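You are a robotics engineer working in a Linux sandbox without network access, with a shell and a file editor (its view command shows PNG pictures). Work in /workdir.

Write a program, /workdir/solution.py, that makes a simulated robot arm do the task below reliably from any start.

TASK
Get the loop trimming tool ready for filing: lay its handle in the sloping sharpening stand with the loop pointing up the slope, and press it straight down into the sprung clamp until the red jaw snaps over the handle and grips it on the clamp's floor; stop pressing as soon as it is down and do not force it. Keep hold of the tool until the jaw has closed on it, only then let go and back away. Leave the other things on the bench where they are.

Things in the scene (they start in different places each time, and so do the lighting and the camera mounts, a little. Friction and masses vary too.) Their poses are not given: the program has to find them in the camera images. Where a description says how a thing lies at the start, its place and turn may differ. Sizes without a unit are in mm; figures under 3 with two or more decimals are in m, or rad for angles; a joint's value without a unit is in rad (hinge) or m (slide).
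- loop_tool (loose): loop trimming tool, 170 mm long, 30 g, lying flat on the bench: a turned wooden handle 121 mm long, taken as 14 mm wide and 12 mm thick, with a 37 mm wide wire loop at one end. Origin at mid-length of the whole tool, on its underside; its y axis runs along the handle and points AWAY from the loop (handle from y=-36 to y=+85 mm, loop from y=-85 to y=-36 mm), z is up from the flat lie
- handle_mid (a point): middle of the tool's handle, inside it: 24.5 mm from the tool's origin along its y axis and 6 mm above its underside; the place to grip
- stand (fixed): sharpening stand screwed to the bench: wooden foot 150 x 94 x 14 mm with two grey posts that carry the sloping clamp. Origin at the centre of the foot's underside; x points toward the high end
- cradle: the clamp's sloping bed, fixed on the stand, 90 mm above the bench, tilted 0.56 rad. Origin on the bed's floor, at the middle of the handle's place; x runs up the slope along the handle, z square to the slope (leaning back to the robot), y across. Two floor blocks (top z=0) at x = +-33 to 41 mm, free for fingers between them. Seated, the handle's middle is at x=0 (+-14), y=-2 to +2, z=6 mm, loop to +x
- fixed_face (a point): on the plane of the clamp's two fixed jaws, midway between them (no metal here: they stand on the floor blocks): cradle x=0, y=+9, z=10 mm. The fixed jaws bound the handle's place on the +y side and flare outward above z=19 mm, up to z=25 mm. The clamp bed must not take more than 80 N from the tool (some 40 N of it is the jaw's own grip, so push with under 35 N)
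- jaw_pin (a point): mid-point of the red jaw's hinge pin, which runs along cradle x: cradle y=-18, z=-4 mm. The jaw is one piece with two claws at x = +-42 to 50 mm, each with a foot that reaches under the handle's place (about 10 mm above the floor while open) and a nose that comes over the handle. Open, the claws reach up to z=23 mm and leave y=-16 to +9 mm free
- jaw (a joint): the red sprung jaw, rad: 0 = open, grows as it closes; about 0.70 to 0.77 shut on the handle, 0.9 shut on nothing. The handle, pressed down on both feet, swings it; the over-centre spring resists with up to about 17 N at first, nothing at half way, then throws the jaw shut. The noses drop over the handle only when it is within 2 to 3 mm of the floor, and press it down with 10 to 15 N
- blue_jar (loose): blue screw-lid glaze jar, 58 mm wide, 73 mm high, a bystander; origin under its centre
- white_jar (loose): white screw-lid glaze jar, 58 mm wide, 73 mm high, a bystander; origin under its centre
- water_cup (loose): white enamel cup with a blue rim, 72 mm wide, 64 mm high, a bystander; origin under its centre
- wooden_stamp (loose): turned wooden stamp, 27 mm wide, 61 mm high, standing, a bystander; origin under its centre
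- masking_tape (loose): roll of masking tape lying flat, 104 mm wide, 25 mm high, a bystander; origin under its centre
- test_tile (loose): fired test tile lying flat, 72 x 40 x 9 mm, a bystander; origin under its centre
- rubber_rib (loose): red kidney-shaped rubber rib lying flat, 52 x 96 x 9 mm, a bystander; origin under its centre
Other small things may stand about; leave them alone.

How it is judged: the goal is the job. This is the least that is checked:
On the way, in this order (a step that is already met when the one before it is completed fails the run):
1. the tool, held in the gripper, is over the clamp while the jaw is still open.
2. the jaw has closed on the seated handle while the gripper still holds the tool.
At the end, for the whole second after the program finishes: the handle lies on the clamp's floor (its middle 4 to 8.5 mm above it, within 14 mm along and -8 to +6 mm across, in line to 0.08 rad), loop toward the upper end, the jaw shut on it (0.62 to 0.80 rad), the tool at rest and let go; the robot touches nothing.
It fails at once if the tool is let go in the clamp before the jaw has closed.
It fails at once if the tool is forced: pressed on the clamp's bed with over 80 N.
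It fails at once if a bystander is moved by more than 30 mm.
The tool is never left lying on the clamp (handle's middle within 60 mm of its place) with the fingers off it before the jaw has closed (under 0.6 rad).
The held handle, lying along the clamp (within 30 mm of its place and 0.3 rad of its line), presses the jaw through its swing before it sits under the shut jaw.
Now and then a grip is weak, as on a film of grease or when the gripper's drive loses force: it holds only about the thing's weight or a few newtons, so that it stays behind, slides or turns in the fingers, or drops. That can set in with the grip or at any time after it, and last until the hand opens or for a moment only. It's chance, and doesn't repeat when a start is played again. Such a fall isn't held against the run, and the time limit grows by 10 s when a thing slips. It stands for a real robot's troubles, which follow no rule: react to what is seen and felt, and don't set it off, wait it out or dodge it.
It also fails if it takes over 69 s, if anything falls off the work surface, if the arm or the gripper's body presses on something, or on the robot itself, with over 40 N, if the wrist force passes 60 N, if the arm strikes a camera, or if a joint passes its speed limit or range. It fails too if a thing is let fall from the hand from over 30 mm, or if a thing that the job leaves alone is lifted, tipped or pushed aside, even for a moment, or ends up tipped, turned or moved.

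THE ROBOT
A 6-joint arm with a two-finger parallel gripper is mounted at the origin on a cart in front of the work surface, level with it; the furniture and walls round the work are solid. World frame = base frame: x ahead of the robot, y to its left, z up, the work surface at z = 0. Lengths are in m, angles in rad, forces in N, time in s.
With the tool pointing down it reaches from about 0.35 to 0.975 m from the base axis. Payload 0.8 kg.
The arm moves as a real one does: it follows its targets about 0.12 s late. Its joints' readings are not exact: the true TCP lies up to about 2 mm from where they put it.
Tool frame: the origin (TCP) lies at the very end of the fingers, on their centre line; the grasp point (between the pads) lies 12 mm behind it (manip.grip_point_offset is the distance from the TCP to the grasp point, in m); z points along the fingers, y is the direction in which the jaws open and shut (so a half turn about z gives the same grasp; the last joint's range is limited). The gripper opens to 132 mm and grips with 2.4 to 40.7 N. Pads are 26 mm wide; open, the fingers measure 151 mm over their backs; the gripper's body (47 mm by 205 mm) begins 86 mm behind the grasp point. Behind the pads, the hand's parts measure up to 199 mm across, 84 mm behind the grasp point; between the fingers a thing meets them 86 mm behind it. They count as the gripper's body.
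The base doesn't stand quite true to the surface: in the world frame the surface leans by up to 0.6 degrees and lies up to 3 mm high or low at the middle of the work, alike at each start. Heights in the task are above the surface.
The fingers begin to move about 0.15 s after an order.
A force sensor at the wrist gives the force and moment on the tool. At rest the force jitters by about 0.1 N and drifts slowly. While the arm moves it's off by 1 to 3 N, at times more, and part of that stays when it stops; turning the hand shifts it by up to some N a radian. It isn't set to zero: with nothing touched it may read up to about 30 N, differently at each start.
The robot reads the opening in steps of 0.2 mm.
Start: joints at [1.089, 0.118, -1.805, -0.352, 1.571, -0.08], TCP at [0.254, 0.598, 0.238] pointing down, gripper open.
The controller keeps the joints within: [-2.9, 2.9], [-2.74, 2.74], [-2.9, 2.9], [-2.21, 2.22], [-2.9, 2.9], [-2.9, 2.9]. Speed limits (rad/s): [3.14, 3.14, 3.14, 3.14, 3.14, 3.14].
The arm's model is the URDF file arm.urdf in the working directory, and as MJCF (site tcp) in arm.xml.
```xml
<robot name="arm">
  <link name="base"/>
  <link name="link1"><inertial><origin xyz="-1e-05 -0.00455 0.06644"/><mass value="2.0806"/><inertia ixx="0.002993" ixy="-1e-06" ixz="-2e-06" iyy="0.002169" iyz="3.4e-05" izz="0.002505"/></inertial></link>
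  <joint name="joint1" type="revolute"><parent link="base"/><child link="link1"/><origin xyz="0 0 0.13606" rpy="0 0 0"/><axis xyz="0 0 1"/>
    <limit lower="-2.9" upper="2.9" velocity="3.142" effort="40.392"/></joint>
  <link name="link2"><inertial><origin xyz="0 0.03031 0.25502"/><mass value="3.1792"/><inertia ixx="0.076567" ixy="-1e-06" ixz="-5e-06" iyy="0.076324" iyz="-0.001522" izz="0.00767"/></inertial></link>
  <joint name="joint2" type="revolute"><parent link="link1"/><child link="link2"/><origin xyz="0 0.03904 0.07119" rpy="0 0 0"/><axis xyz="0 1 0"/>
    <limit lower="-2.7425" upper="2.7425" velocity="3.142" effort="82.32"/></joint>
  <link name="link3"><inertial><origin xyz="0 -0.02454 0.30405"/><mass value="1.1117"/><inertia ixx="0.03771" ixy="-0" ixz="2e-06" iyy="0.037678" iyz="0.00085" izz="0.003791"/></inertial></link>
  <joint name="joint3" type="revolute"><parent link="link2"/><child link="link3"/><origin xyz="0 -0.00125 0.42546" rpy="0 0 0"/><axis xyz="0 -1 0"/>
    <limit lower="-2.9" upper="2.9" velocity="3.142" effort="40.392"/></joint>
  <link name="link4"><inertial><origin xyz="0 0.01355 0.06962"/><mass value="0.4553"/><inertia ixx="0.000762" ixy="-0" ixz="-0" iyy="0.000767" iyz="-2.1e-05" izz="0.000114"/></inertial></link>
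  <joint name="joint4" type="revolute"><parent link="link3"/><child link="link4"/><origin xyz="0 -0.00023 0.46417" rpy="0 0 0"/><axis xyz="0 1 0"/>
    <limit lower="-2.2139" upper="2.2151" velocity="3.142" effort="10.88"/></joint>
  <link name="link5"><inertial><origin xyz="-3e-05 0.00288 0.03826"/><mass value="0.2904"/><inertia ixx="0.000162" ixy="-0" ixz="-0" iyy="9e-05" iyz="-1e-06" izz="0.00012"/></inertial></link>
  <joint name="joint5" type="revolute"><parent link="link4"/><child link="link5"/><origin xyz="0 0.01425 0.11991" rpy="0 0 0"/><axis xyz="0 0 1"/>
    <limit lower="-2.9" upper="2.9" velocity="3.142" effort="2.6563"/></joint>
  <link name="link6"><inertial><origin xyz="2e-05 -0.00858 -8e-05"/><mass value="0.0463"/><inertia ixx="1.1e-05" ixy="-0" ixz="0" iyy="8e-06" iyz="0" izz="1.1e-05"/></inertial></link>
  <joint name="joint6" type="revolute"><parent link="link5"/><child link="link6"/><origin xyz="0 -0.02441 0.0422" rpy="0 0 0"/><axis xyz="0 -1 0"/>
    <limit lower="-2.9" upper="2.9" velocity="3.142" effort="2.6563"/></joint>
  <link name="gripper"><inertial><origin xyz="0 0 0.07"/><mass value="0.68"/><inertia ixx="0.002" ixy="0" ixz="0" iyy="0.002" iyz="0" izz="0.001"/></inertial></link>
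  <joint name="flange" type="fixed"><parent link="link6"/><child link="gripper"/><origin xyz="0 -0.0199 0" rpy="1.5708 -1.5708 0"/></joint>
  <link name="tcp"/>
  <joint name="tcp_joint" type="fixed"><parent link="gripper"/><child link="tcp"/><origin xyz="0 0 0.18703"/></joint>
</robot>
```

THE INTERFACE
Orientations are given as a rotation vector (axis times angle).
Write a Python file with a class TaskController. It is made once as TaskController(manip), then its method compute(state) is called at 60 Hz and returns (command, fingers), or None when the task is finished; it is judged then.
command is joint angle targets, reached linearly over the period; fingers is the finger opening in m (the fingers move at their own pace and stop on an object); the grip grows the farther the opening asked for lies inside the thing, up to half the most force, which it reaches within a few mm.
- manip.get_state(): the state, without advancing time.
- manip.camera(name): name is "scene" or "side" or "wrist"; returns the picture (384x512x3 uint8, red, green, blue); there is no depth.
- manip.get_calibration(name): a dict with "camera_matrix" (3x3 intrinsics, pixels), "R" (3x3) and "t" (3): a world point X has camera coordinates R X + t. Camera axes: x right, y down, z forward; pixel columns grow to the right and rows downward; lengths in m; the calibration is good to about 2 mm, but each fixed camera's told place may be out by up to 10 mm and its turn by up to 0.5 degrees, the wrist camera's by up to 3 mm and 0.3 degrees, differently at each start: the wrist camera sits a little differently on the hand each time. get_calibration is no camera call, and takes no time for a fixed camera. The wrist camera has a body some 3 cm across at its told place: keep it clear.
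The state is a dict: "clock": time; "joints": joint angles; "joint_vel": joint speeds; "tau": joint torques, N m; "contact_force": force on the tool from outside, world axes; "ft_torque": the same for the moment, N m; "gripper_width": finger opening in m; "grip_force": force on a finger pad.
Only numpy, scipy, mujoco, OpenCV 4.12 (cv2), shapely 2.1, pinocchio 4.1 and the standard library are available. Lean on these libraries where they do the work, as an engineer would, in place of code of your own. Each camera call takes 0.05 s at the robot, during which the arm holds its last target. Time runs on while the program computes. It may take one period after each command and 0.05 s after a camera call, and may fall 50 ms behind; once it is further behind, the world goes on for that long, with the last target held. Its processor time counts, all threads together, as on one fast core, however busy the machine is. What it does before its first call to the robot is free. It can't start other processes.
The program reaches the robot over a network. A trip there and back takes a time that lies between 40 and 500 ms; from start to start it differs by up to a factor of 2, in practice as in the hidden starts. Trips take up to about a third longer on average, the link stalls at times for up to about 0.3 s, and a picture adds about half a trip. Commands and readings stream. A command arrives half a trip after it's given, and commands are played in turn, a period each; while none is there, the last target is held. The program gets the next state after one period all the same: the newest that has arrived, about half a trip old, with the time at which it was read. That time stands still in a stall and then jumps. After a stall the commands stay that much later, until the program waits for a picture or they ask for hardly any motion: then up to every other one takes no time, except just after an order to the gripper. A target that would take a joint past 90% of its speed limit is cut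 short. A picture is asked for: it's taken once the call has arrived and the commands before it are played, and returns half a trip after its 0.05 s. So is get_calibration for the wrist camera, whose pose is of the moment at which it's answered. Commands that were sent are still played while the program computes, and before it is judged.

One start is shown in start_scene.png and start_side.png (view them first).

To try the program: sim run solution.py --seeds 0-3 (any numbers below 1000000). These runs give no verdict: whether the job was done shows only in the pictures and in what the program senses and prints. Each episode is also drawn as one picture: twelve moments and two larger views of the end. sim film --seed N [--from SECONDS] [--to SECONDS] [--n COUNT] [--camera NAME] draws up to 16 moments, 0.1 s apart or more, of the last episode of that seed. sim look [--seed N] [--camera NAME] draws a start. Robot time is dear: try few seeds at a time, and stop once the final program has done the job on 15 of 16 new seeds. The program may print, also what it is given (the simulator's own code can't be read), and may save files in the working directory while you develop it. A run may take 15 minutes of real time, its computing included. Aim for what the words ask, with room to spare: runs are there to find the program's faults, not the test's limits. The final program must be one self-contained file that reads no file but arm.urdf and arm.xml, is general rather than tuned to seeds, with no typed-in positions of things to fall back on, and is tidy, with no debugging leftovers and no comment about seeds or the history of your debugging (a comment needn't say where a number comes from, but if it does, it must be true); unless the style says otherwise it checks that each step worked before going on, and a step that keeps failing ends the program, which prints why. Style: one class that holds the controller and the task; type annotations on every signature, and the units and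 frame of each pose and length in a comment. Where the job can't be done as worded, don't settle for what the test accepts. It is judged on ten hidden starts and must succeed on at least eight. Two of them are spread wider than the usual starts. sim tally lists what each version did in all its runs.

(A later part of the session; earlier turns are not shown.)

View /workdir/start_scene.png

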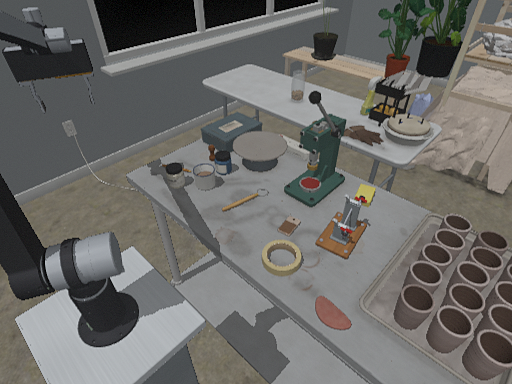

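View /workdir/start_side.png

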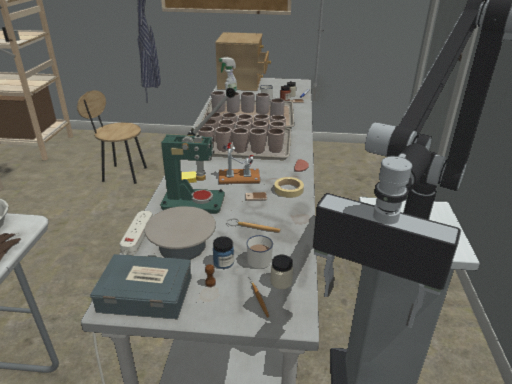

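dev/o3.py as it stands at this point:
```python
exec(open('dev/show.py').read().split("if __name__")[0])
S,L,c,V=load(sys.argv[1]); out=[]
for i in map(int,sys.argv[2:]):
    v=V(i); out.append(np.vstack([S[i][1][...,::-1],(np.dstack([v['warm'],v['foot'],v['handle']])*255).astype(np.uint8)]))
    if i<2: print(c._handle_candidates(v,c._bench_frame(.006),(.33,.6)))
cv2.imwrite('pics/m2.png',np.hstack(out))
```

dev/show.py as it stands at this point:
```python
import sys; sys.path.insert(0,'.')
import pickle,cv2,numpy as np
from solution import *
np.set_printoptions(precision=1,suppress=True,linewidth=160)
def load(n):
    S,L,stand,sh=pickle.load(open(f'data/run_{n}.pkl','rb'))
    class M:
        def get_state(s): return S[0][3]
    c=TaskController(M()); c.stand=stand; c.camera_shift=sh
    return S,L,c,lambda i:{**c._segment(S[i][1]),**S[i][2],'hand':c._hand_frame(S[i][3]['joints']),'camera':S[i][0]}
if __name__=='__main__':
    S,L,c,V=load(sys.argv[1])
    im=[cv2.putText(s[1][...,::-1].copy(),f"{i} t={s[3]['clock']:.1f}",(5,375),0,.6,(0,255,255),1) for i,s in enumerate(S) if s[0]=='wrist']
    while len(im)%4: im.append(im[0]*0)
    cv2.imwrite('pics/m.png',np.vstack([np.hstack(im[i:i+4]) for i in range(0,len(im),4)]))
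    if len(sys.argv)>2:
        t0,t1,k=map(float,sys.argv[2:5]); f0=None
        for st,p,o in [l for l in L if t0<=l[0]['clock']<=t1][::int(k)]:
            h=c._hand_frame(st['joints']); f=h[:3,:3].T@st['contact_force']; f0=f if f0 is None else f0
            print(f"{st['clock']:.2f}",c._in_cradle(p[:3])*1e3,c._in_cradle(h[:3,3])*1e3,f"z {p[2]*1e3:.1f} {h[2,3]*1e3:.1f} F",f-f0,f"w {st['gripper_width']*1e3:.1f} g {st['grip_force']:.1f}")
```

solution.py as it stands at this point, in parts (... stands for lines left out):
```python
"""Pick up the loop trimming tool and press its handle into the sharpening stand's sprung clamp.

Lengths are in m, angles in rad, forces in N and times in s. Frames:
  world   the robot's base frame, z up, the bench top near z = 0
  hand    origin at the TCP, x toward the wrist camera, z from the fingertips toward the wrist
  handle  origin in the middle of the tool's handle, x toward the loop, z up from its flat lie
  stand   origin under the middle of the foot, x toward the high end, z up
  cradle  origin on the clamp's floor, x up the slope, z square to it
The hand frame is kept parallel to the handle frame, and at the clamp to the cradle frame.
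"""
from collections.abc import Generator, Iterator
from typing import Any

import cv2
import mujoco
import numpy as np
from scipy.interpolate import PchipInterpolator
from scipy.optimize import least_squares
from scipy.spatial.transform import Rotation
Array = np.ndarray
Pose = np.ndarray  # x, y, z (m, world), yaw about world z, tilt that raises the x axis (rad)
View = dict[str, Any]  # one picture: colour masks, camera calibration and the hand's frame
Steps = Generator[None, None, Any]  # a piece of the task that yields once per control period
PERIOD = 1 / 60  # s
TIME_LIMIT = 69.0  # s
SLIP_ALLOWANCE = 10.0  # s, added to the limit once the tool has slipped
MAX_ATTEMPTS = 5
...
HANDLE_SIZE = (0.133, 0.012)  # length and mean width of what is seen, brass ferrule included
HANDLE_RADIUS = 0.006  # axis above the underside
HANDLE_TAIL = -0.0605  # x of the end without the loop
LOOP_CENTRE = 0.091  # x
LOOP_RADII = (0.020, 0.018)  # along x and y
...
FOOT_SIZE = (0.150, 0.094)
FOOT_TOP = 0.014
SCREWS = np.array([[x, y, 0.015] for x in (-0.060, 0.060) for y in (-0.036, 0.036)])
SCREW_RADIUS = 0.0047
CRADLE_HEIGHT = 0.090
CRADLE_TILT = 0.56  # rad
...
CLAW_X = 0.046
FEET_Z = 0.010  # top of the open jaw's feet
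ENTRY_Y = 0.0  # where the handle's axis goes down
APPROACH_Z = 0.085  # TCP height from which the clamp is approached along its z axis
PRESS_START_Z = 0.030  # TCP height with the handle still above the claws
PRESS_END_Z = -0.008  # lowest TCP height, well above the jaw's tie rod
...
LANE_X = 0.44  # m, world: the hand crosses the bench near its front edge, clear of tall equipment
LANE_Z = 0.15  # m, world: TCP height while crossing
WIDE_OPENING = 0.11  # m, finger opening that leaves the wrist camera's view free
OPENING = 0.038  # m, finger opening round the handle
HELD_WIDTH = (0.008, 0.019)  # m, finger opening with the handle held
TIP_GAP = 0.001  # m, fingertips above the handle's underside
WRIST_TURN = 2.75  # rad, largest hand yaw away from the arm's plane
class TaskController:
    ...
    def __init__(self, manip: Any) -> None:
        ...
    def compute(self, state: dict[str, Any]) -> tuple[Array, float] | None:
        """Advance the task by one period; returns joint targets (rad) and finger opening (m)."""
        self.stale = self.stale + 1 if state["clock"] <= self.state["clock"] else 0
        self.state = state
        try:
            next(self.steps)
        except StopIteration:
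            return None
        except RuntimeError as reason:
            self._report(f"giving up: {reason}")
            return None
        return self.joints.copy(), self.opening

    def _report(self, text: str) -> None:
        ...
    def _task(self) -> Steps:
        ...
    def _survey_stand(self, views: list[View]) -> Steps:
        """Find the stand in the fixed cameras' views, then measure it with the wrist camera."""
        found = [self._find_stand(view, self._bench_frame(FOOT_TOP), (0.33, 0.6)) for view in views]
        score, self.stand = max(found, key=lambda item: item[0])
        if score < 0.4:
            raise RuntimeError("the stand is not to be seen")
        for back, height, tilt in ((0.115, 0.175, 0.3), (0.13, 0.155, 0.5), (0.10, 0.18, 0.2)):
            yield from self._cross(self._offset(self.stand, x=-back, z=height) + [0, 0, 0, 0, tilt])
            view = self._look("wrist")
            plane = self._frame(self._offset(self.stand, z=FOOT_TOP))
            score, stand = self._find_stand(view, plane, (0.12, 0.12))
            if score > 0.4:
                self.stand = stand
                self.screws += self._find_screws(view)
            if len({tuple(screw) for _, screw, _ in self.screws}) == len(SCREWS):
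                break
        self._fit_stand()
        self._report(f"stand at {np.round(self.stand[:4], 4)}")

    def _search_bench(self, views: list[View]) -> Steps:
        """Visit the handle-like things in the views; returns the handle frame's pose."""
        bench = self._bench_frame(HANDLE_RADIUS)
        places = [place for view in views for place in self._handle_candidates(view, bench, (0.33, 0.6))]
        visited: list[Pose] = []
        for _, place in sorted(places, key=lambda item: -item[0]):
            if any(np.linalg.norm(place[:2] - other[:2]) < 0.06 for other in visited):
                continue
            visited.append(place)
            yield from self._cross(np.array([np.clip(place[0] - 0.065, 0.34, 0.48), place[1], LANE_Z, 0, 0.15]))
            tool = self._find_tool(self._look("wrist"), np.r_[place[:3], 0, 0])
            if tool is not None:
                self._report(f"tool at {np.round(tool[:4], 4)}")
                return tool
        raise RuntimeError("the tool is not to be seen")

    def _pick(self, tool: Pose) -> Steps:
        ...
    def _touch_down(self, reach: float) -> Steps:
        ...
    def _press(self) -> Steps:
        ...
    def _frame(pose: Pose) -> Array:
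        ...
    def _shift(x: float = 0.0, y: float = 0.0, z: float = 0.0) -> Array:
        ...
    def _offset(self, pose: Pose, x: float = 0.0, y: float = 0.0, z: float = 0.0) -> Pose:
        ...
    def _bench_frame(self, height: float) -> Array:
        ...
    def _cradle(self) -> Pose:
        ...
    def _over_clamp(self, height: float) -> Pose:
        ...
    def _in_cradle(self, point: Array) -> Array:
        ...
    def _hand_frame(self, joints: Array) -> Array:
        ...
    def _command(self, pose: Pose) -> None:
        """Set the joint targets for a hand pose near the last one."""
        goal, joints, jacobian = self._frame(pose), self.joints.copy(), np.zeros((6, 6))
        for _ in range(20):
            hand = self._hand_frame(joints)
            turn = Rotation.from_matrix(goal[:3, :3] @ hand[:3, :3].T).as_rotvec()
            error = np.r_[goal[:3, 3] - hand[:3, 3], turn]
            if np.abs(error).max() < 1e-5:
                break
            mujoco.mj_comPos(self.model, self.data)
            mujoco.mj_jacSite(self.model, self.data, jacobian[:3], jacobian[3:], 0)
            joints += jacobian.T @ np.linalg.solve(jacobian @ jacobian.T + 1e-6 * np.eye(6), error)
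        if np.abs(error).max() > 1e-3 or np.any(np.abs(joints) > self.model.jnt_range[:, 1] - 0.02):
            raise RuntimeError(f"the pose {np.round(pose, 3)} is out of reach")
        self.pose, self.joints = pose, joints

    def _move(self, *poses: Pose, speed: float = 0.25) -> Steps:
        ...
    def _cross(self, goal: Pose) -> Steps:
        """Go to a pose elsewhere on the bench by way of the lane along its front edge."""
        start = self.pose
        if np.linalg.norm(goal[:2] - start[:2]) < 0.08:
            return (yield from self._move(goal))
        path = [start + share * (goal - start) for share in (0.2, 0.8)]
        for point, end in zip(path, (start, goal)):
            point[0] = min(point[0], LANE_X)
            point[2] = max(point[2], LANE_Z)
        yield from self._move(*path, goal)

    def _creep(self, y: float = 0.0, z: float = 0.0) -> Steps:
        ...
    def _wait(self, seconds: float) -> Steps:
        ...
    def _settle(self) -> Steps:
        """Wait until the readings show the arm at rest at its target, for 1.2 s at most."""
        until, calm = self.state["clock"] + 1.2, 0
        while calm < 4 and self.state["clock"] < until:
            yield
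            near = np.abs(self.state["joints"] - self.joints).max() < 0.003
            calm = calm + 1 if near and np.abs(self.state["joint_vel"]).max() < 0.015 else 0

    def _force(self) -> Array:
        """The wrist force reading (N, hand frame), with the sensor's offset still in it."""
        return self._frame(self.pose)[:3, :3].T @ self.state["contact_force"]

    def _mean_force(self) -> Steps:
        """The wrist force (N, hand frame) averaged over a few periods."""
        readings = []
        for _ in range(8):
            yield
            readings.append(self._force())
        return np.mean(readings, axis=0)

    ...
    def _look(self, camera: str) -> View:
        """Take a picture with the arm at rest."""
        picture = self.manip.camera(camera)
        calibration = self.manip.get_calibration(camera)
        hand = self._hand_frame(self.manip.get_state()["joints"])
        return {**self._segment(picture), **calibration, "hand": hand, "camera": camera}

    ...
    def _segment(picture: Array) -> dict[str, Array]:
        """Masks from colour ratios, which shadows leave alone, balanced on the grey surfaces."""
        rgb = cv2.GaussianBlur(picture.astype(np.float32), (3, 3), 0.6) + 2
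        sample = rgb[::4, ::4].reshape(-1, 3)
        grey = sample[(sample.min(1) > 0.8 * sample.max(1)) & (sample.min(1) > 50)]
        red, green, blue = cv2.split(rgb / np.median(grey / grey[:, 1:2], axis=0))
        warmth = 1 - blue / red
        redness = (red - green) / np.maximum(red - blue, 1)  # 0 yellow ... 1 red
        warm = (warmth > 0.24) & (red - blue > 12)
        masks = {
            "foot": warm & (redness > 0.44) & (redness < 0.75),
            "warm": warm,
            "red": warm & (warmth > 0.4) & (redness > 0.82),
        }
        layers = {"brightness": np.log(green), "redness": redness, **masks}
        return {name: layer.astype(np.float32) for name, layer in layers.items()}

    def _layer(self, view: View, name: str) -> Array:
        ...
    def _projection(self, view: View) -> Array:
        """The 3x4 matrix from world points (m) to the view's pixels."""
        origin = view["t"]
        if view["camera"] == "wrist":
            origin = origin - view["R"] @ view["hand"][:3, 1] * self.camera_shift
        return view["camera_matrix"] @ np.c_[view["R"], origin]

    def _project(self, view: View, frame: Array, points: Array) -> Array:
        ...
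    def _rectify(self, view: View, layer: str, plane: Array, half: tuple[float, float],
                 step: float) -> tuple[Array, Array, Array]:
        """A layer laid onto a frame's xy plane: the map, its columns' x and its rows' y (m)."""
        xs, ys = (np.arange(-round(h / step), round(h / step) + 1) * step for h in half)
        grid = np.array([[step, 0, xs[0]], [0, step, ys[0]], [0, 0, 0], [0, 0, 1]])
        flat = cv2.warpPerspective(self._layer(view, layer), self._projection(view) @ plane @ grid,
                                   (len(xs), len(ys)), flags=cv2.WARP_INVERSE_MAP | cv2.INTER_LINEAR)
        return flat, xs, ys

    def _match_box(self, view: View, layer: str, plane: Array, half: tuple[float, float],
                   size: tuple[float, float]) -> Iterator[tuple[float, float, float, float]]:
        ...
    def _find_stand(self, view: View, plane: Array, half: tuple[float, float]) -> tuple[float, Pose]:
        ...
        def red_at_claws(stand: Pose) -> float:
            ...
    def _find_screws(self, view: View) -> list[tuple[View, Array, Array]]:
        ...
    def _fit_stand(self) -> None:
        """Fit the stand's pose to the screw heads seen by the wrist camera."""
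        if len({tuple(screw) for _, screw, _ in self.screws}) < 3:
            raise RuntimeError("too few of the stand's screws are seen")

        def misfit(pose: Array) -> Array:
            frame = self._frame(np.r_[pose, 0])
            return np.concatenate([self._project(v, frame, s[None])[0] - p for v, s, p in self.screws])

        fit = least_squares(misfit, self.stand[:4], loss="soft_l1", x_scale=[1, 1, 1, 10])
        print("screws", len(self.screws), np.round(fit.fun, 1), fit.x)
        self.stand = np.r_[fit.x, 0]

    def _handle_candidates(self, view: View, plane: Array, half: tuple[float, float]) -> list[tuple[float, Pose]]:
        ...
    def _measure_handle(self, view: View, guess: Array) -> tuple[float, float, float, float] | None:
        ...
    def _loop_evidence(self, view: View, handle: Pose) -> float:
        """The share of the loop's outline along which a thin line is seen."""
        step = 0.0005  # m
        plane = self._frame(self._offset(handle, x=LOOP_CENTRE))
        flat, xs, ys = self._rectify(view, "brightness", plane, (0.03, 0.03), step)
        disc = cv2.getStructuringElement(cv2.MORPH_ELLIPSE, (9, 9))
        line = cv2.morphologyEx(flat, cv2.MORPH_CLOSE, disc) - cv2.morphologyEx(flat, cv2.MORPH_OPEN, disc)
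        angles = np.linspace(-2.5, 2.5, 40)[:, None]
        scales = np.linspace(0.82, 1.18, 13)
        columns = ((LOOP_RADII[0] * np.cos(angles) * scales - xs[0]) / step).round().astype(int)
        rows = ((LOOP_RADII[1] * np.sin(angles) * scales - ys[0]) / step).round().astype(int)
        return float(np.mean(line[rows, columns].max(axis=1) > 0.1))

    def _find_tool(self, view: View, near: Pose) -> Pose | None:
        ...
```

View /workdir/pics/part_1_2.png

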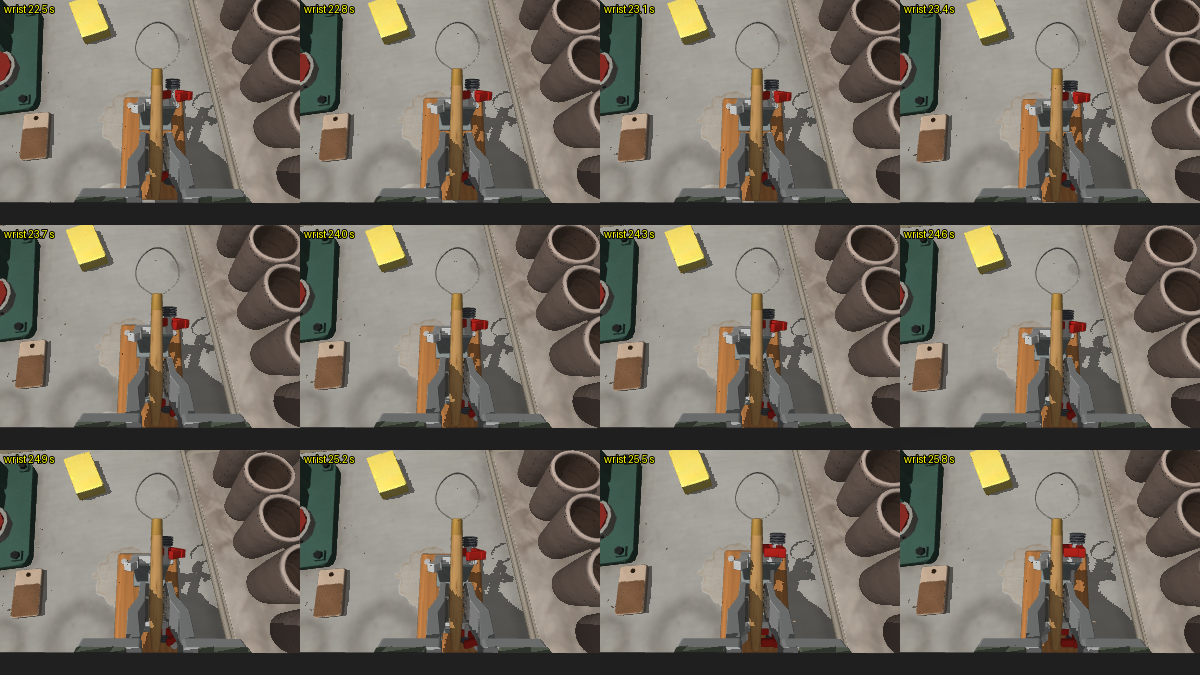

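```bash
cd /workdir; cat > solution.py <<'E'
"""Pick up the loop trimming tool and press its handle into the sharpening stand's sprung clamp.

Lengths are in m, angles in rad, forces in N and times in s. Frames:
  world   the robot's base frame, z up, the bench top near z = 0
  hand    origin at the TCP, x toward the wrist camera, z from the fingertips toward the wrist
  handle  origin in the middle of the tool's handle, x toward the loop, z up from its flat lie
  stand   origin under the middle of the foot, x toward the high end, z up
  cradle  origin on the clamp's floor, x up the slope, z square to it
The hand frame is kept parallel to the handle frame, and at the clamp to the cradle frame.
"""
from collections.abc import Generator, Iterator
from typing import Any

import cv2
import mujoco
import numpy as np
from scipy.interpolate import PchipInterpolator
from scipy.optimize import least_squares
from scipy.spatial.transform import Rotation

Array = np.ndarray
Pose = np.ndarray  # x, y, z (m, world), yaw about world z, tilt that raises the x axis (rad)
Frame = np.ndarray  # 4x4 transform into the world (m)
Extent = tuple[float, float]  # m, along a frame's x and y
View = dict[str, Any]  # one picture: colour layers, camera calibration and the hand's frame
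Sighting = dict[str, float]  # handle in a frame: x of "tail" and "head", "y" at x = 0 (m), "yaw"
Steps = Generator[None, None, Any]  # a piece of the task that yields once per control period

PERIOD = 1 / 60  # s
MAX_ATTEMPTS = 5

# The tool (m, handle frame).
HANDLE_TAIL = -0.0605  # x of the bare end
HANDLE_HEAD = 0.0725  # x of the brass ferrule's end, where the loop begins
HANDLE_SIZE = (HANDLE_HEAD - HANDLE_TAIL, 0.012)  # length and mean width
HANDLE_RADIUS = 0.006  # axis above the underside
LOOP_CENTRE = 0.092  # x
LOOP_RADII = (0.020, 0.018)  # along x and y

# The stand (m, stand frame).
FOOT_SIZE = (0.150, 0.094)
FOOT_TOP = 0.014
SCREWS = np.array([[x, y, 0.015] for x in (-0.060, 0.060) for y in (-0.036, 0.036)])
SCREW_RADIUS = 0.0047
CRADLE = np.array([0, 0, 0.090, 0, 0.56])  # the cradle's pose less the stand's (m, rad)

# The clamp (m, cradle frame).
CLAW_X = 0.046
CLAW_BACK_OPEN = -0.030  # y: an open claw's back lies beyond this
CLAW_BACK_SHUT = -0.026  # y: a shut claw's back lies within this
FEET_Z = 0.010  # top of the open jaw's feet
APPROACH_Z = 0.085  # TCP height from which the hand follows the cradle's z axis
PRESS_START_Z = 0.028  # TCP height with the handle just above the claws
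PRESS_END_Z = -0.007  # lowest TCP height, well above the jaw's tie rod
FINGER_ROOM = 0.012  # largest TCP |x| that leaves the fingers clear of the floor blocks

# Forces (N).
TOUCH_FORCE = 3.0
SEAT_FORCE = 6.0  # on the clamp's floor: the handle is down
PRESS_LIMIT = 28.0
BUMP_FORCE = 22.0  # during a free move
FIRM_GRIP = 10.0  # on a pad

# Hand and motion (m).
LANE_X = 0.44  # world: the hand crosses the bench near its front edge, clear of tall equipment
LANE_Z = 0.15  # world: TCP height while crossing
LIFT = 0.08  # above the bench, higher than the loose things on it
WIDE_OPENING = 0.11  # finger opening that leaves the wrist camera's view free
OPENING = 0.038  # finger opening round the handle
HELD_WIDTH = (0.008, 0.019)  # finger opening with the handle held
TIP_GAP = 0.001  # fingertips above the handle's underside
WRIST_TURN = 2.75  # rad, largest hand yaw away from the arm's plane

BENCH_CENTRE_X = 0.6  # m, world: middle of the reachable area searched with the fixed cameras
BENCH_HALF = (0.33, 0.6)  # m, half its size
MIN_MATCH = 0.42  # least score of a shape match; a perfect one has 1


class TaskController:
    """Finds the stand and the tool, seats the tool by feel, and grips it anew if it slips."""

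    def __init__(self, manip: Any) -> None:
        self.manip = manip
        self.model = mujoco.MjModel.from_xml_path("arm.xml")
        self.data = mujoco.MjData(self.model)
        self.state: dict[str, Any] = manip.get_state()
        self.stale = 0  # periods for which no new reading has come
        self.joints = np.array(self.state["joints"], float)  # rad, commanded
        hand = self._hand_frame(self.joints)
        self.pose: Pose = np.r_[hand[:3, 3], np.arctan2(hand[1, 0], hand[0, 0]), 0.0]  # commanded
        self.opening = WIDE_OPENING  # m, commanded
        self.camera_shift = 0.0  # m, hand y: true minus told place of the wrist camera
        self.foot_redness: dict[str, float] = {}  # how each camera shows the stand's wood
        self.screws: list[tuple[View, Array, Array]] = []  # view, point (m, stand frame), pixel
        self.stand: Pose = np.zeros(5)  # the stand frame, once found
        self.home: Pose | None = None  # the hand at its first grip: a free place for the tool
        self.grip: Sighting | None = None  # the handle in the hand frame when it was gripped
        self.steps = self._task()

    def compute(self, state: dict[str, Any]) -> tuple[Array, float] | None:
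        """Advance the task by one period; returns joint targets (rad) and finger opening (m)."""
        self.stale = self.stale + 1 if state["clock"] <= self.state["clock"] else 0
        self.state = state
        try:
            next(self.steps)
        except StopIteration:
            return None
        except RuntimeError as reason:
            self._report(f"giving up: {reason}")
            return None
        return self.joints.copy(), self.opening

    def _report(self, text: str) -> None:
        print(f"[{self.state['clock']:4.1f} s] {text}")

    # ---------------------------------------------------------------- the task

    def _task(self) -> Steps:
        views = [self._look(camera) for camera in ("scene", "side")]
        yield from self._survey_stand(views)
        tool = yield from self._search_bench(self._handle_places(views))
        yield from self._pick(tool, clearance=0.010)
        for attempt in range(1, MAX_ATTEMPTS + 1):
            trouble = yield from self._carry_and_seat()
            if trouble is None:
                yield from self._release()
                return
            self._report(f"attempt {attempt}: {trouble}")
            if attempt < MAX_ATTEMPTS:
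                yield from self._grip_anew()
        raise RuntimeError(f"the tool is not seated after {MAX_ATTEMPTS} attempts")

    def _survey_stand(self, views: list[View]) -> Steps:
        """Find the stand in the fixed cameras' views, then measure it with the wrist camera."""
        plane = self._shift(x=BENCH_CENTRE_X, z=FOOT_TOP)
        found = [self._find_stand(view, plane, BENCH_HALF) for view in views]
        score, self.stand = max(found, key=lambda item: item[0])
        if score < MIN_MATCH:
            raise RuntimeError("the stand is not to be seen")
        # TCP x and z (m, stand frame) and tilt from which the clamp leaves the screws in sight
        for x, z, tilt in ((-0.115, 0.175, 0.3), (-0.13, 0.155, 0.5), (-0.10, 0.18, 0.2)):
            yield from self._cross(self._offset(self.stand, x=x, z=z, tilt=tilt))
            view = self._look("wrist")
            plane = self._frame(self._offset(self.stand, z=FOOT_TOP))
            score, stand = self._find_stand(view, plane, (0.12, 0.12))
            if score >= MIN_MATCH:
                self.stand = stand
                self.screws += self._find_screws(view)
            if len(self.screws) >= len(SCREWS):
                break
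        self._fit_stand()
        self._report(f"stand at {np.round(self.stand[:4], 3)}")

    def _search_bench(self, places: list[Array]) -> Steps:
        """Look closely at places (m, world xy), then wherever a handle shows; returns its pose."""
        self.opening = WIDE_OPENING
        visited: list[Array] = []
        while len(visited) < 5:
            if not places:
                places = self._handle_places([self._look(camera) for camera in ("scene", "side")])
            places = [p for p in places if all(np.linalg.norm(p - old) > 0.04 for old in visited)]
            if not places:
                break
            x, y = place = places.pop(0)
            visited.append(place)
            yield from self._cross(np.array([np.clip(x - 0.065, 0.34, 0.48), y, LANE_Z, 0, 0.15]))
            view = self._look("wrist")
            tool = self._find_tool(view, np.array([x, y, HANDLE_RADIUS, 0, 0]))
            if tool is not None:
                self._report(f"tool at {np.round(tool[:4], 3)}")
                return tool
        raise RuntimeError("the tool is not to be seen")

    def _pick(self, tool: Pose, clearance: float) -> Steps:
        """Straddle the handle, feel for what it lies on from clearance (m) above the bench, grip."""
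        self.opening = OPENING
        yield from self._move(self._offset(tool, z=LIFT), self._offset(tool, z=clearance - tool[2]))
        rest = yield from self._mean_force()
        while self._force()[2] - rest[2] < TOUCH_FORCE:
            if self.pose[2] < -0.015:
                raise RuntimeError("the fingertips do not meet the bench")
            yield from self._creep(z=-0.010)
        yield from self._move(self._offset(self.pose, z=self._tcp()[2] + TIP_GAP - self.pose[2]))
        yield from self._close()
        if self._holding() and not self._firm():
            self._report("the grip is weak: closing again")
            yield from self._open()
            yield from self._close()
        self.grip = self._see_held_handle(self._look("wrist"))
        if self.home is None:
            self.home = self.pose
        if self.grip is not None and self._firm():
            # The pads centre the handle, so any sideways offset seen is the camera's own.
            self.camera_shift -= self.grip["y"]
            self._fit_stand()

    def _carry_and_seat(self) -> Steps:
        """Take the gripped tool to the clamp and press it home; returns None or what went wrong."""
        if self.grip is None or not self._holding():
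            return "the fingers did not take the handle"
        along = self.grip["head"] - HANDLE_HEAD  # m, hand x of the handle's middle
        length = self.grip["head"] - self.grip["tail"]
        if abs(along) > FINGER_ROOM or not -0.008 < length - HANDLE_SIZE[0] < 0.013:
            return "the handle lies badly in the fingers"
        line = self._offset(self.stand + CRADLE, x=-along)
        if not self._at_clamp():
            yield from self._move(self._offset(self.pose, z=LIFT), carrying=True)
            if trouble := self._grip_trouble(self._look("wrist")):
                return trouble
            yield from self._cross(self._offset(line, z=APPROACH_Z), carrying=True)
            if trouble := self._grip_trouble(self._look("wrist")):
                return trouble
        yield from self._move(self._offset(line, z=PRESS_START_Z), speed=0.07, carrying=True)
        view = self._look("wrist")
        if trouble := self._grip_trouble(view):
            return trouble
        if self._claw_back(view) > CLAW_BACK_OPEN:
            raise RuntimeError("the jaw is not open")
        return (yield from self._seat(line))

    def _grip_trouble(self, view: View) -> str | None:
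        """What is wrong with the grip, if anything, by the fingers' readings and a wrist view."""
        if not self._holding():
            return "the tool is gone from the fingers"
        if not self._firm():
            return "the grip has gone weak"
        seen = self._see_held_handle(view)
        if seen is None or any(abs(seen[end] - self.grip[end]) > 0.005 for end in ("tail", "head")):
            return "the tool has moved in the fingers"
        return None

    def _seat(self, line: Pose) -> Steps:
        """Press along a pose's z axis until the jaw is seen shut; returns None or what went wrong."""
        rest = yield from self._mean_force()
        for _ in range(3):
            down = yield from self._press(line, rest)
            yield from self._wait(0.3)
            back = self._claw_back(self._look("wrist"))
            if back > CLAW_BACK_SHUT and self._holding():
                self._report("the jaw has shut on the handle")
                return None
            if not down:
                break
        if back > CLAW_BACK_OPEN:
            raise RuntimeError("the jaw has swung but not shut on the held handle")
        return "the press left the jaw open"

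    def _press(self, line: Pose, rest: Array) -> Steps:
        """Press until the handle is felt to be down (True), or it slips or jams (False).

        rest is the wrist force (N, hand frame) with nothing touched.
        """
        to_line = np.linalg.inv(self._frame(line))
        contact, peak = None, 0.0  # TCP z (m, along the line) at the first touch; most force (N)
        while self._holding():
            x, y, z, _ = to_line @ np.r_[self._tcp(), 1]
            force = self._force() - rest
            peak = max(peak, force[2])
            if contact is None and force[2] > TOUCH_FORCE:
                contact = z
            if contact is not None and contact - z > 0.75 * FEET_Z and force[2] > SEAT_FORCE:
                self._report(f"handle down after {1000 * (contact - z):.1f} mm, peak {peak:.0f} N")
                return True
            unresisted = z < 0 and peak < SEAT_FORCE
            if unresisted or z < PRESS_END_Z or np.linalg.norm(force) > PRESS_LIMIT:
                break
            # The wrist gives way under load: steer back onto the line, but yield to the jaws.
            give = force[:2] - np.clip(force[:2], -4, 4)
            steer = -2.0 * np.array([x, y]) + 0.001 * give
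            yield from self._creep(*steer, z=-0.014 if z > FEET_Z + 0.008 else -0.005)
        return False

    def _release(self) -> Steps:
        """Take the load off, let go, back away, and check that the tool stayed in the clamp."""
        yield from self._move(np.r_[self._tcp(), self.pose[3:]])
        yield from self._open()
        yield from self._leave_clamp()
        view = self._look("wrist")
        seen = self._see_handle(view, self._offset(self.stand + CRADLE, z=HANDLE_RADIUS))
        if seen is None or self._claw_back(view) < CLAW_BACK_SHUT:
            raise RuntimeError("the tool did not stay under the jaw")
        along, across, yaw = seen["head"] - HANDLE_HEAD, seen["y"], seen["yaw"]
        place = f"{1000 * along:+.1f} mm along, {1000 * across:+.1f} mm across, {yaw:+.3f} rad"
        if abs(along) > 0.014 or abs(across) > 0.006 or abs(yaw) > 0.08:
            raise RuntimeError(f"the tool is clamped out of place: {place}")
        self._report(f"done: the tool is clamped at {place}")

    def _grip_anew(self) -> Steps:
        """After a slip: lay the tool down on the bench if it is still held, find it, and pick it."""
        if self._at_clamp():
            yield from self._leave_clamp()
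        if self._holding():
            yield from self._lay_down()
        laid = self._holding()
        yield from self._open()
        if self._at_clamp() and (yield from self._pick_from_clamp()):
            return
        place = self.pose[:2]
        if self.pose[2] < LIFT:
            yield from self._move(self._offset(self.pose, z=LIFT), settle=False)
        tool = yield from self._search_bench([place])
        # A fallen tool may lie on something, so the fingers feel their way from higher up.
        near_home = np.linalg.norm(tool[:2] - self.home[:2]) < 0.04
        yield from self._pick(tool, clearance=0.010 if laid or near_home else 0.030)

    def _lay_down(self) -> Steps:
        """Bring the held tool back to where it first lay; stops early if it falls on the way."""
        if np.linalg.norm(self.pose[:2] - self.home[:2]) > 0.03:
            if self.pose[2] < LIFT / 2:
                yield from self._move(self._offset(self.pose, z=LIFT), settle=False)
            # Coming in backward with the loop raised drags a drooping tool flat.
            yield from self._cross(self._offset(self.home, x=0.03, z=0.115, tilt=0.3))
        if self._holding():
            yield from self._move(self._offset(self.home, z=0.02), self._offset(self.home, z=0.002), speed=0.08)

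    def _pick_from_clamp(self) -> Steps:
        """Grip the tool if it has stayed behind on the open jaw's feet; returns whether it had."""
        feet = self._offset(self.stand + CRADLE, z=FEET_Z)
        view = self._look("wrist")
        seen = self._see_handle(view, self._offset(feet, z=HANDLE_RADIUS))
        if seen is None or abs(seen["y"]) > 0.012 or abs(seen["yaw"]) > 0.2:
            return False
        along = np.clip(seen["head"] - HANDLE_HEAD, -FINGER_ROOM, FINGER_ROOM)
        shut = self._claw_back(view) > CLAW_BACK_OPEN
        if shut:
            raise RuntimeError("the jaw swung after the tool had left the fingers")
        self._report("the tool lies on the open clamp")
        yield from self._move(self._offset(feet, x=along, y=seen["y"]), speed=0.06)
        yield from self._close()
        self.grip = self._see_held_handle(self._look("wrist"))
        return True

    def _leave_clamp(self) -> Steps:
        """Back the hand out along the cradle's z axis."""
        height = np.linalg.solve(self._frame(self.stand + CRADLE), np.r_[self.pose[:3], 1])[2]
        if height < APPROACH_Z - 0.005:
            yield from self._move(self._offset(self.pose, z=APPROACH_Z - height), speed=0.06)

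    def _at_clamp(self) -> bool:
        """Whether the hand is on the line of approach to the clamp."""
        cradle = self.stand + CRADLE
        place = np.linalg.solve(self._frame(cradle), np.r_[self.pose[:3], 1])
        return bool(np.hypot(*place[:2]) < 0.03 and np.abs(self.pose[3:] - cradle[3:]).max() < 0.05)

    # ---------------------------------------------------------------- frames

    @staticmethod
    def _shift(x: float = 0.0, y: float = 0.0, z: float = 0.0) -> Frame:
        """An unturned frame at a place (m, world)."""
        frame = np.eye(4)
        frame[:3, 3] = x, y, z
        return frame

    def _frame(self, pose: Pose) -> Frame:
        frame = self._shift(*pose[:3])
        frame[:3, :3] = Rotation.from_euler("ZY", [pose[3], -pose[4]]).as_matrix()
        return frame

    def _offset(self, pose: Pose, x: float = 0.0, y: float = 0.0, z: float = 0.0,
                yaw: float = 0.0, tilt: float = 0.0) -> Pose:
        """The pose moved along its own axes (m), then turned and tilted (rad)."""
        return np.r_[(self._frame(pose) @ [x, y, z, 1.0])[:3], pose[3] + yaw, pose[4] + tilt]

    def _hand_frame(self, joints: Array) -> Frame:
        """The hand frame at the given joint angles (rad)."""
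        self.data.qpos[:] = joints
        mujoco.mj_kinematics(self.model, self.data)
        frame = self._shift(*self.data.site("tcp").xpos)
        frame[:3, :3] = self.data.site("tcp").xmat.reshape(3, 3) * [1, -1, -1]
        return frame

    def _tcp(self) -> Array:
        """Where the joints' readings put the TCP (m, world)."""
        return self._hand_frame(self.state["joints"])[:3, 3]

    # ---------------------------------------------------------------- motion and feel

    def _command(self, pose: Pose) -> None:
        """Set the joint targets for a hand pose near the last one."""
        goal, joints, jacobian = self._frame(pose), self.joints.copy(), np.zeros((6, 6))
        for _ in range(20):
            hand = self._hand_frame(joints)
            turn = Rotation.from_matrix(goal[:3, :3] @ hand[:3, :3].T).as_rotvec()
            error = np.r_[goal[:3, 3] - hand[:3, 3], turn]
            if np.abs(error).max() < 1e-5:
                break
            mujoco.mj_comPos(self.model, self.data)
            mujoco.mj_jacSite(self.model, self.data, jacobian[:3], jacobian[3:], 0)
            joints += jacobian.T @ np.linalg.solve(jacobian @ jacobian.T + 1e-6 * np.eye(6), error)
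        if np.abs(error).max() > 1e-3 or np.any(np.abs(joints) > self.model.jnt_range[:, 1] - 0.02):
            raise RuntimeError(f"the pose {np.round(pose, 3)} is out of reach")
        self.pose, self.joints = pose, joints

    def _move(self, *poses: Pose, speed: float = 0.25, carrying: bool = False,
              settle: bool = True) -> Steps:
        """Move the hand smoothly through the poses at a mean speed (m/s).

        When carrying, the hand brakes as soon as the grip fails.
        """
        path = np.array([self.pose, *poses])
        legs = np.linalg.norm(np.diff(path, axis=0) * [1, 1, 1, 0.25, 0.25], axis=1) + 1e-6  # m
        curve = PchipInterpolator(np.r_[0, np.cumsum(legs)] / legs.sum(), path)
        duration = max(legs.sum() / speed, 2.6 * np.sqrt(legs.sum()), 0.15)
        rest, phase, pace = self._force(), 0.0, 1.0
        while phase < 1 and pace > 0:
            if pace < 1 or (carrying and not self._firm()):
                pace -= PERIOD / 0.35
            phase = min(phase + max(pace, 0) * PERIOD / duration, 1)
            self._command(curve(phase**3 * (10 - 15 * phase + 6 * phase**2)))
            yield
            if np.linalg.norm(self._force()) > 0 and self._bumped(rest):
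                yield from self._back_off()
        if settle:
            yield from self._settle()

    def _cross(self, goal: Pose, carrying: bool = False) -> Steps:
        """Go to a pose elsewhere on the bench by way of the lane along its front edge."""
        start, path = self.pose, []
        if np.linalg.norm(goal[:2] - start[:2]) > 0.10:
            for share, end in ((0.15, start), (0.8, goal)):
                x, y, z = start[:3] + share * (goal[:3] - start[:3])
                path.append(np.array([min(x, LANE_X), y, max(z, LANE_Z), *end[3:]]))
        yield from self._move(*path, goal, carrying=carrying)

    def _creep(self, x: float = 0.0, y: float = 0.0, z: float = 0.0) -> Steps:
        """One period at a small velocity (m/s, hand frame); holds still while readings are late."""
        if self.stale < 3:
            self._command(self._offset(self.pose, x * PERIOD, y * PERIOD, z * PERIOD))
        yield

    def _wait(self, seconds: float) -> Steps:
        until = self.state["clock"] + seconds
        while self.state["clock"] < until:
            yield

    def _settle(self) -> Steps:
        """Wait until the readings show the arm at rest at its target, for 1.2 s at most."""
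        until, calm = self.state["clock"] + 1.2, 0
        while calm < 4 and self.state["clock"] < until:
            yield
            near = np.abs(self.state["joints"] - self.joints).max() < 0.004
            calm = calm + 1 if near and np.abs(self.state["joint_vel"]).max() < 0.02 else 0

    def _open(self) -> Steps:
        self.opening = OPENING
        until = self.state["clock"] + 2.0
        while self.state["gripper_width"] < OPENING - 0.003:
            if self.state["clock"] > until:
                raise RuntimeError("the fingers do not open")
            yield

    def _close(self) -> Steps:
        self.opening = 0.0
        until = self.state["clock"] + 1.5
        while self.state["gripper_width"] > HELD_WIDTH[1] and self.state["clock"] < until:
            yield
        yield from self._wait(0.25)

    def _holding(self) -> bool:
        return bool(HELD_WIDTH[0] < self.state["gripper_width"] < HELD_WIDTH[1])

    def _firm(self) -> bool:
        return self._holding() and self.state["grip_force"] > FIRM_GRIP

    def _force(self) -> Array:
        """The wrist force reading (N, hand frame), with the sensor's offset still in it."""
        return self._hand_frame(self.state["joints"])[:3, :3].T @ self.state["contact_force"]

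    def _mean_force(self) -> Steps:
        """The wrist force (N, hand frame) averaged over a few periods."""
        readings = []
        for _ in range(6):
            yield
            readings.append(self._force())
        return np.mean(readings, axis=0)

    # ---------------------------------------------------------------- pictures

    def _look(self, camera: str) -> View:
        """Take a picture with the arm at rest."""
        picture = self.manip.camera(camera)
        calibration = self.manip.get_calibration(camera)
        self.state = self.manip.get_state()
        hand = self._hand_frame(self.state["joints"])
        return {**self._segment(picture), **calibration, "hand": hand, "camera": camera}

    @staticmethod
    def _segment(picture: Array) -> dict[str, Array]:
        """Layers from colour ratios, which shadows leave alone, balanced on the grey surfaces."""
        rgb = cv2.GaussianBlur(picture.astype(np.float32), (3, 3), 0.6) + 2
        sample = rgb[::4, ::4].reshape(-1, 3)
        grey = sample[(sample.min(1) > 0.75 * sample.max(1)) & (sample.min(1) > 40)]
        red, green, blue = cv2.split(rgb / np.median(grey / grey[:, 1:2], axis=0))
        warmth = 1 - blue / red
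        redness = (red - green) / np.maximum(red - blue, 1)  # 0 yellow ... 1 red
        warm = (warmth > 0.24) & (red - blue > 10)
        layers = {
            "brightness": np.log(green),
            "redness": redness,
            "warm": warm,
            "foot": warm & (redness > 0.44) & (redness < 0.75),
            "red": warm & (warmth > 0.35) & (redness > 0.82),
        }
        return {name: layer.astype(np.float32) for name, layer in layers.items()}

    def _layer(self, view: View, name: str) -> Array:
        """A layer of the view. The handle differs from other wood by being yellower than the foot."""
        if name != "handle":
            return view[name]
        yellower = self.foot_redness.get(view["camera"], 0.6) - view["redness"]
        return view["warm"] * ((yellower > 0.06) & (yellower < 0.34))

    def _projection(self, view: View) -> Array:
        """The 3x4 matrix from world points (m) to the view's pixels."""
        origin = view["t"]
        if view["camera"] == "wrist":
            origin = origin - view["R"] @ view["hand"][:3, 1] * self.camera_shift
        return view["camera_matrix"] @ np.c_[view["R"], origin]

    def _project(self, view: View, frame: Frame, point: Array) -> Array:
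        """The pixel of a point (m) given in a frame."""
        pixel = self._projection(view) @ frame @ np.r_[point, 1]
        return pixel[:2] / pixel[2]

    def _rectify(self, view: View, layer: str, plane: Frame, half: Extent,
                 step: float) -> tuple[Array, Array, Array]:
        """A layer laid onto a frame's xy plane: the map, its columns' x and its rows' y (m)."""
        xs, ys = (np.arange(-round(h / step), round(h / step) + 1) * step for h in half)
        grid = np.array([[step, 0, xs[0]], [0, step, ys[0]], [0, 0, 0], [0, 0, 1]])
        flat = cv2.warpPerspective(self._layer(view, layer), self._projection(view) @ plane @ grid,
                                   (len(xs), len(ys)), flags=cv2.WARP_INVERSE_MAP | cv2.INTER_LINEAR)
        return flat, xs, ys

    def _match_box(self, view: View, layer: str, plane: Frame, half: Extent,
                   size: Extent) -> Iterator[tuple[float, Pose]]:
        """Scores and poses of the three best matches of a rectangle in a level plane."""
        step, border, margin = 0.003, 0.022, 0.009  # m: map cell, bands inside and outside the edge
        flat, xs, ys = self._rectify(view, layer, plane, half, step)
        count = int(np.hypot(*size) / 2 / step) + 4
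        y, x = np.mgrid[-count:count + 1, -count:count + 1] * step
        yaws = np.linspace(-np.pi / 2, np.pi / 2, 30, endpoint=False)
        scores = []
        for yaw in yaws:
            along, across = x * np.cos(yaw) + y * np.sin(yaw), y * np.cos(yaw) - x * np.sin(yaw)
            beyond = np.maximum(np.abs(along) - size[0] / 2, np.abs(across) - size[1] / 2)
            inside, outside = (beyond <= 0) & (beyond > -border), (beyond > 0) & (beyond < margin)
            kernel = inside / inside.sum() - outside / outside.sum()
            scores.append(cv2.filter2D(flat, -1, kernel, borderType=cv2.BORDER_CONSTANT))
        best, turn = np.max(scores, axis=0), np.argmax(scores, axis=0)
        for _ in range(3):
            _, score, _, (column, row) = cv2.minMaxLoc(best)
            yaw = yaws[turn[row, column]] + np.arctan2(plane[1, 0], plane[0, 0])
            yield score, np.r_[(plane @ [xs[column], ys[row], 0, 1])[:3], yaw, 0]
            cv2.circle(best, (column, row), int(0.075 / step), -1.0, cv2.FILLED)

    # ---------------------------------------------------------------- seeing the stand

    def _find_stand(self, view: View, plane: Frame, half: Extent) -> tuple[float, Pose]:
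        """The foot's match score and the stand frame's pose; notes the colour of the foot's wood."""
        score, top = next(self._match_box(view, "foot", plane, half, FOOT_SIZE))
        if score >= MIN_MATCH:
            wood, redness = (self._rectify(view, layer, self._frame(top), (0.07, 0.04), 0.002)[0]
                             for layer in ("foot", "redness"))
            self.foot_redness[view["camera"]] = float(np.median(redness[wood > 0.5]))

        def red_at_claws(stand: Pose) -> float:
            claws = [self._frame(self._offset(stand + CRADLE, x, -0.02, FEET_Z)) for x in (-CLAW_X, CLAW_X)]
            return sum(self._rectify(view, "red", claw, (0.025, 0.025), 0.002)[0].mean() for claw in claws)

        either_way = [self._offset(top, z=-FOOT_TOP, yaw=turn) for turn in (0, -np.copysign(np.pi, top[3]))]
        return score, max(either_way, key=red_at_claws)

    def _find_screws(self, view: View) -> list[tuple[View, Array, Array]]:
        """The screw heads that show as whole holes in the foot's wood, near where they belong."""
        _, _, stats, centres = cv2.connectedComponentsWithStats(np.uint8(view["warm"] == 0), connectivity=4)
        frame, found = self._frame(self.stand), []
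        for screw in SCREWS:
            pixel = self._project(view, frame, screw)
            radius = np.linalg.norm(self._project(view, frame, screw + [0, SCREW_RADIUS, 0]) - pixel)
            fill = stats[:, cv2.CC_STAT_AREA] / (np.pi * radius**2)
            distance = np.where((fill > 0.6) & (fill < 1.4), np.linalg.norm(centres - pixel, axis=1), np.inf)
            if distance.min() < 3 * radius:
                found.append((view, screw, centres[distance.argmin()]))
        return found

    def _fit_stand(self) -> None:
        """Fit the stand's pose to the screw heads seen by the wrist camera."""
        if len({tuple(screw) for _, screw, _ in self.screws}) < 3:
            raise RuntimeError("too few of the stand's screws are seen")

        def misfit(pose: Array) -> Array:
            frame = self._frame(np.r_[pose, 0])
            return np.concatenate([self._project(view, frame, screw) - pixel for view, screw, pixel in self.screws])

        fit = least_squares(misfit, self.stand[:4], loss="soft_l1", x_scale=[1, 1, 1, 10])
        if np.median(np.abs(fit.fun)) > 1.5:  # pixels
            raise RuntimeError("the screws seen do not fit the stand")
        self.stand = np.r_[fit.x, 0]

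    def _claw_back(self, view: View) -> float:
        """Cradle y (m) of the upper claw's back, which swings in as the jaw shuts."""
        step = 0.0005  # m
        plane = self._frame(self._offset(self.stand + CRADLE, x=CLAW_X, z=0.012))
        flat, _, ys = self._rectify(view, "red", plane, (0.014, 0.045), step)
        red_rows = flat.sum(axis=1) * step > 0.004
        if not red_rows.any():
            raise RuntimeError("the jaw is not to be seen")
        return float(ys[red_rows][0])

    # ---------------------------------------------------------------- seeing the tool

    def _handle_places(self, views: list[View]) -> list[Array]:
        """Where (m, world xy) things on the bench look like the handle, the likeliest first."""
        plane = self._shift(x=BENCH_CENTRE_X, z=HANDLE_RADIUS)
        matches = [match for view in views for match in self._match_box(view, "handle", plane, BENCH_HALF, HANDLE_SIZE)]
        matches.sort(key=lambda match: -match[0])
        return [pose[:2] for score, pose in matches if score > 0.75 * MIN_MATCH]

    def _see_handle(self, view: View, guess: Pose | Frame) -> Sighting | None:
        """Measure the handle where it lies close to a frame's x axis, in its xy plane."""
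        step = 0.0005  # m
        frame = guess if guess.ndim == 2 else self._frame(guess)
        flat, xs, ys = self._rectify(view, "handle", frame, (0.10, 0.016), step)
        width = flat.sum(axis=0) * step
        solid = np.uint8((width > 0.004) & (width < 0.02))[None]
        solid = cv2.morphologyEx(solid, cv2.MORPH_OPEN, np.ones((1, 7), np.uint8))[0] > 0
        if solid.sum() * step < 0.06:
            return None
        slope, y = np.polyfit(xs[solid], (ys @ flat[:, solid]) * step / width[solid], 1)
        return {"tail": xs[solid][0], "head": xs[solid][-1], "y": y, "yaw": np.arctan(slope)}

    def _see_held_handle(self, view: View) -> Sighting | None:
        """Measure the handle between the fingers, in the hand frame."""
        return self._see_handle(view, view["hand"] @ self._shift(z=HANDLE_RADIUS))

    def _loop_evidence(self, view: View, handle: Pose) -> float:
        """The share of the loop's outline along which a thin line is seen."""
        step = 0.0005  # m
        plane = self._frame(self._offset(handle, x=LOOP_CENTRE))
        flat, xs, ys = self._rectify(view, "brightness", plane, (0.03, 0.03), step)
        disc = cv2.getStructuringElement(cv2.MORPH_ELLIPSE, (9, 9))
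        line = cv2.morphologyEx(flat, cv2.MORPH_CLOSE, disc) - cv2.morphologyEx(flat, cv2.MORPH_OPEN, disc)
        angles, scales = np.linspace(-2.5, 2.5, 40)[:, None], np.linspace(0.8, 1.2, 15)
        columns = ((LOOP_RADII[0] * np.cos(angles) * scales - xs[0]) / step).round().astype(int)
        rows = ((LOOP_RADII[1] * np.sin(angles) * scales - ys[0]) / step).round().astype(int)
        return float(np.mean(line[rows, columns].max(axis=1) > 0.08))

    def _find_tool(self, view: View, near: Pose) -> Pose | None:
        """The handle frame's pose, if a handle with a loop lies on the bench near a level pose."""
        best, best_evidence = None, 0.45
        for score, guess in self._match_box(view, "handle", self._frame(near), (0.2, 0.2), HANDLE_SIZE):
            seen = self._see_handle(view, guess) if score >= MIN_MATCH else None
            if seen is None or abs(seen["head"] - seen["tail"] - HANDLE_SIZE[0]) > 0.022:
                continue
            axis = self._offset(guess, y=seen["y"], yaw=seen["yaw"])
            for end, turn in (("head", 0), ("tail", np.pi)):
                handle = self._offset(self._offset(axis, x=seen[end], yaw=turn), x=-HANDLE_HEAD)
                evidence = self._loop_evidence(view, handle)
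                if evidence > best_evidence:
                    best, best_evidence = handle, evidence
        if best is not None:
            bearing = np.arctan2(best[1], best[0])
            away = (best[3] - bearing + np.pi) % (2 * np.pi) - np.pi
            best[3] = bearing + np.clip(away, -WRIST_TURN, WRIST_TURN)
        return best
E
python - <<'E'
s=open('/workdir/solution.py').read()
a='''            if np.linalg.norm(self._force()) > 0 and self._bumped(rest):
                yield from self._back_off()
'''
b='''            if np.linalg.norm(self._force() - rest) > BUMP_FORCE and pace == 1 and guarded:
                raise RuntimeError("the hand ran into something")
'''
s=s.replace(a,'''            if guarded and np.linalg.norm(self._force() - rest) > BUMP_FORCE:
                raise RuntimeError("the hand ran into something")
''')
s=s.replace('''        while phase < 1 and pace > 0:''','''        guarded = not self._at_clamp()  # at the clamp a move may begin under load
        while phase < 1 and pace > 0:''')
s=s.replace('''        shut = self._claw_back(view) > CLAW_BACK_OPEN
        if shut:''','''        if self._claw_back(view) > CLAW_BACK_OPEN:''')
open('/workdir/solution.py','w').write(s)
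E
sed -i 's/c._in_cradle(p\[:3\])/IC(p[:3])/; s/c._in_cradle(h\[:3,3\])/IC(h[:3,3])/; s/^    S,L,c,V=load(sys.argv\[1\])/&; IC=lambda p:np.linalg.solve(c._frame(c.stand+CRADLE),np.r_[p,1])[:3]/' dev/show.py
cat > dev/o6.py <<'E'
exec(open('dev/show.py').read().split("if __name__")[0])
np.set_printoptions(precision=4)
def f(d): return d and {k:round(float(v)*1000,1) for k,v in d.items()}
for n in sys.argv[1:]:
    S,L,c,V=load(n); print('==',n, 'shift',round(c.camera_shift*1e3,1))
    for i in (0,1): v=V(i); print(c._find_stand(v,c._shift(.6,0,.014),BENCH_HALF), [(round(s,2),p[:2]) for s,p in c._match_box(v,'handle',c._shift(.6,0,.006),BENCH_HALF,HANDLE_SIZE)])
    print(c._find_stand(V(2),c._frame(c._offset(c.stand,z=.014)),(.12,.12)),c.foot_redness)
    le=c._loop_evidence
    def spy(v,h): r=le(v,h); print('   loop',r,end=''); return r
    c._loop_evidence=spy
    for i in range(3,len(S)):
        if S[i][0]!='wrist': continue
        v=V(i); st=S[i][3]; h=v['hand']; print(i,f"t{st['clock']:.1f} w{st['gripper_width']*1e3:.0f}",end=' ')
        if st['gripper_width']>.09 and h[2,2]>.98: print(c._find_tool(v,np.array([h[0,3]+.065,h[1,3],.006,0,0])),end=' ')
        if st['gripper_width']<.02: print(f(c._see_held_handle(v)),end=' ')
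        if abs(h[2,2]-np.cos(.56))<.02:
            try: print('claw',round(c._claw_back(v)*1e3,1),end=' ')
            except RuntimeError as e: print(e,end='')
            if st['gripper_width']>.02: print(f(c._see_handle(v,c._offset(c.stand+CRADLE,z=.006))),end='')
        print()
E
python dev/o6.py f53f 35df
```

```text
== f53f shift -0.8
(0.6911877393722534, array([ 0.54  , -0.294 ,  0.    ,  0.2094,  0.    ])) [(0.75, array([0.531, 0.09 ])), (0.59, array([0.447, 0.363])), (0.3, array([ 0.387, -0.135]))]
(0.5675957798957825, array([ 0.54  , -0.273 ,  0.    ,  0.2094,  0.    ])) [(0.62, array([0.447, 0.366])), (0.52, array([0.525, 0.09 ])), (0.32, array([ 0.348, -0.081]))]
(0.7484440207481384, array([ 0.5429, -0.2938,  0.0009,  0.2003,  0.    ])) {'scene': 0.5550829172134399, 'side': 0.6131488084793091, 'wrist': 0.6093591451644897}
3 t7.7 w110    loop 1.0   loop 0.05[ 0.52    0.0889  0.006  -0.0261  0.    ] 
4 t13.3 w14 {'tail': -63.0, 'head': 73.5, 'y': 0.0, 'yaw': 3.2} 
5 t14.7 w14 {'tail': -63.0, 'head': 73.5, 'y': 0.0, 'yaw': 3.9} 
6 t17.4 w0 None claw -33.5 
7 t18.6 w0 None claw -33.5 
8 t27.1 w0 None claw -33.5 
9 t27.8 w38 claw -33.5 None
10 t29.3 w38 claw -33.5 None
== 35df shift 1.8
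(0.6102897524833679, array([ 0.519 , -0.282 ,  0.    , -0.1047,  0.    ])) [(0.75, array([0.45 , 0.159])), (0.33, array([ 0.444, -0.141])), (0.3, array([ 0.378, -0.099]))]
(0.5941004753112793, array([ 0.543 , -0.24  ,  0.    , -0.1047,  0.    ])) [(0.41, array([0.462, 0.171])), (0.34, array([ 0.393, -0.087])), (0.32, array([ 0.468, -0.084]))]
(0.75697261095047, array([ 0.5288, -0.2906, -0.0012, -0.1392,  0.    ])) {'scene': 0.5000787973403931, 'side': 0.5503699779510498, 'wrist': 0.5354064702987671}
3 t6.2 w110 
4 t9.0 w110    loop 0.8   loop 0.025[0.4424 0.1461 0.006  0.1845 0.    ] 
5 t14.7 w14 {'tail': -64.0, 'head': 71.5, 'y': 0.0, 'yaw': -0.0} 
6 t15.9 w14 {'tail': -64.0, 'head': 71.5, 'y': 0.0, 'yaw': -0.2} 
7 t18.6 w14 {'tail': -63.5, 'head': 71.5, 'y': 0.0, 'yaw': 0.6} claw -34.0 
8 t19.8 w14 {'tail': -64.0, 'head': 71.0, 'y': 0.1, 'yaw': -0.5} claw -33.0 
9 t26.6 w14 {'tail': -64.5, 'head': 71.0, 'y': 0.0, 'yaw': 2.4} claw -22.0 
10 t27.3 w38 claw -24.0 {'tail': -63.5, 'head': 72.5, 'y': 0.2, 'yaw': 9.5}
11 t28.7 w38 claw -21.5 {'tail': -60.5, 'head': 74.0, 'y': 2.2, 'yaw': 9.2}
```

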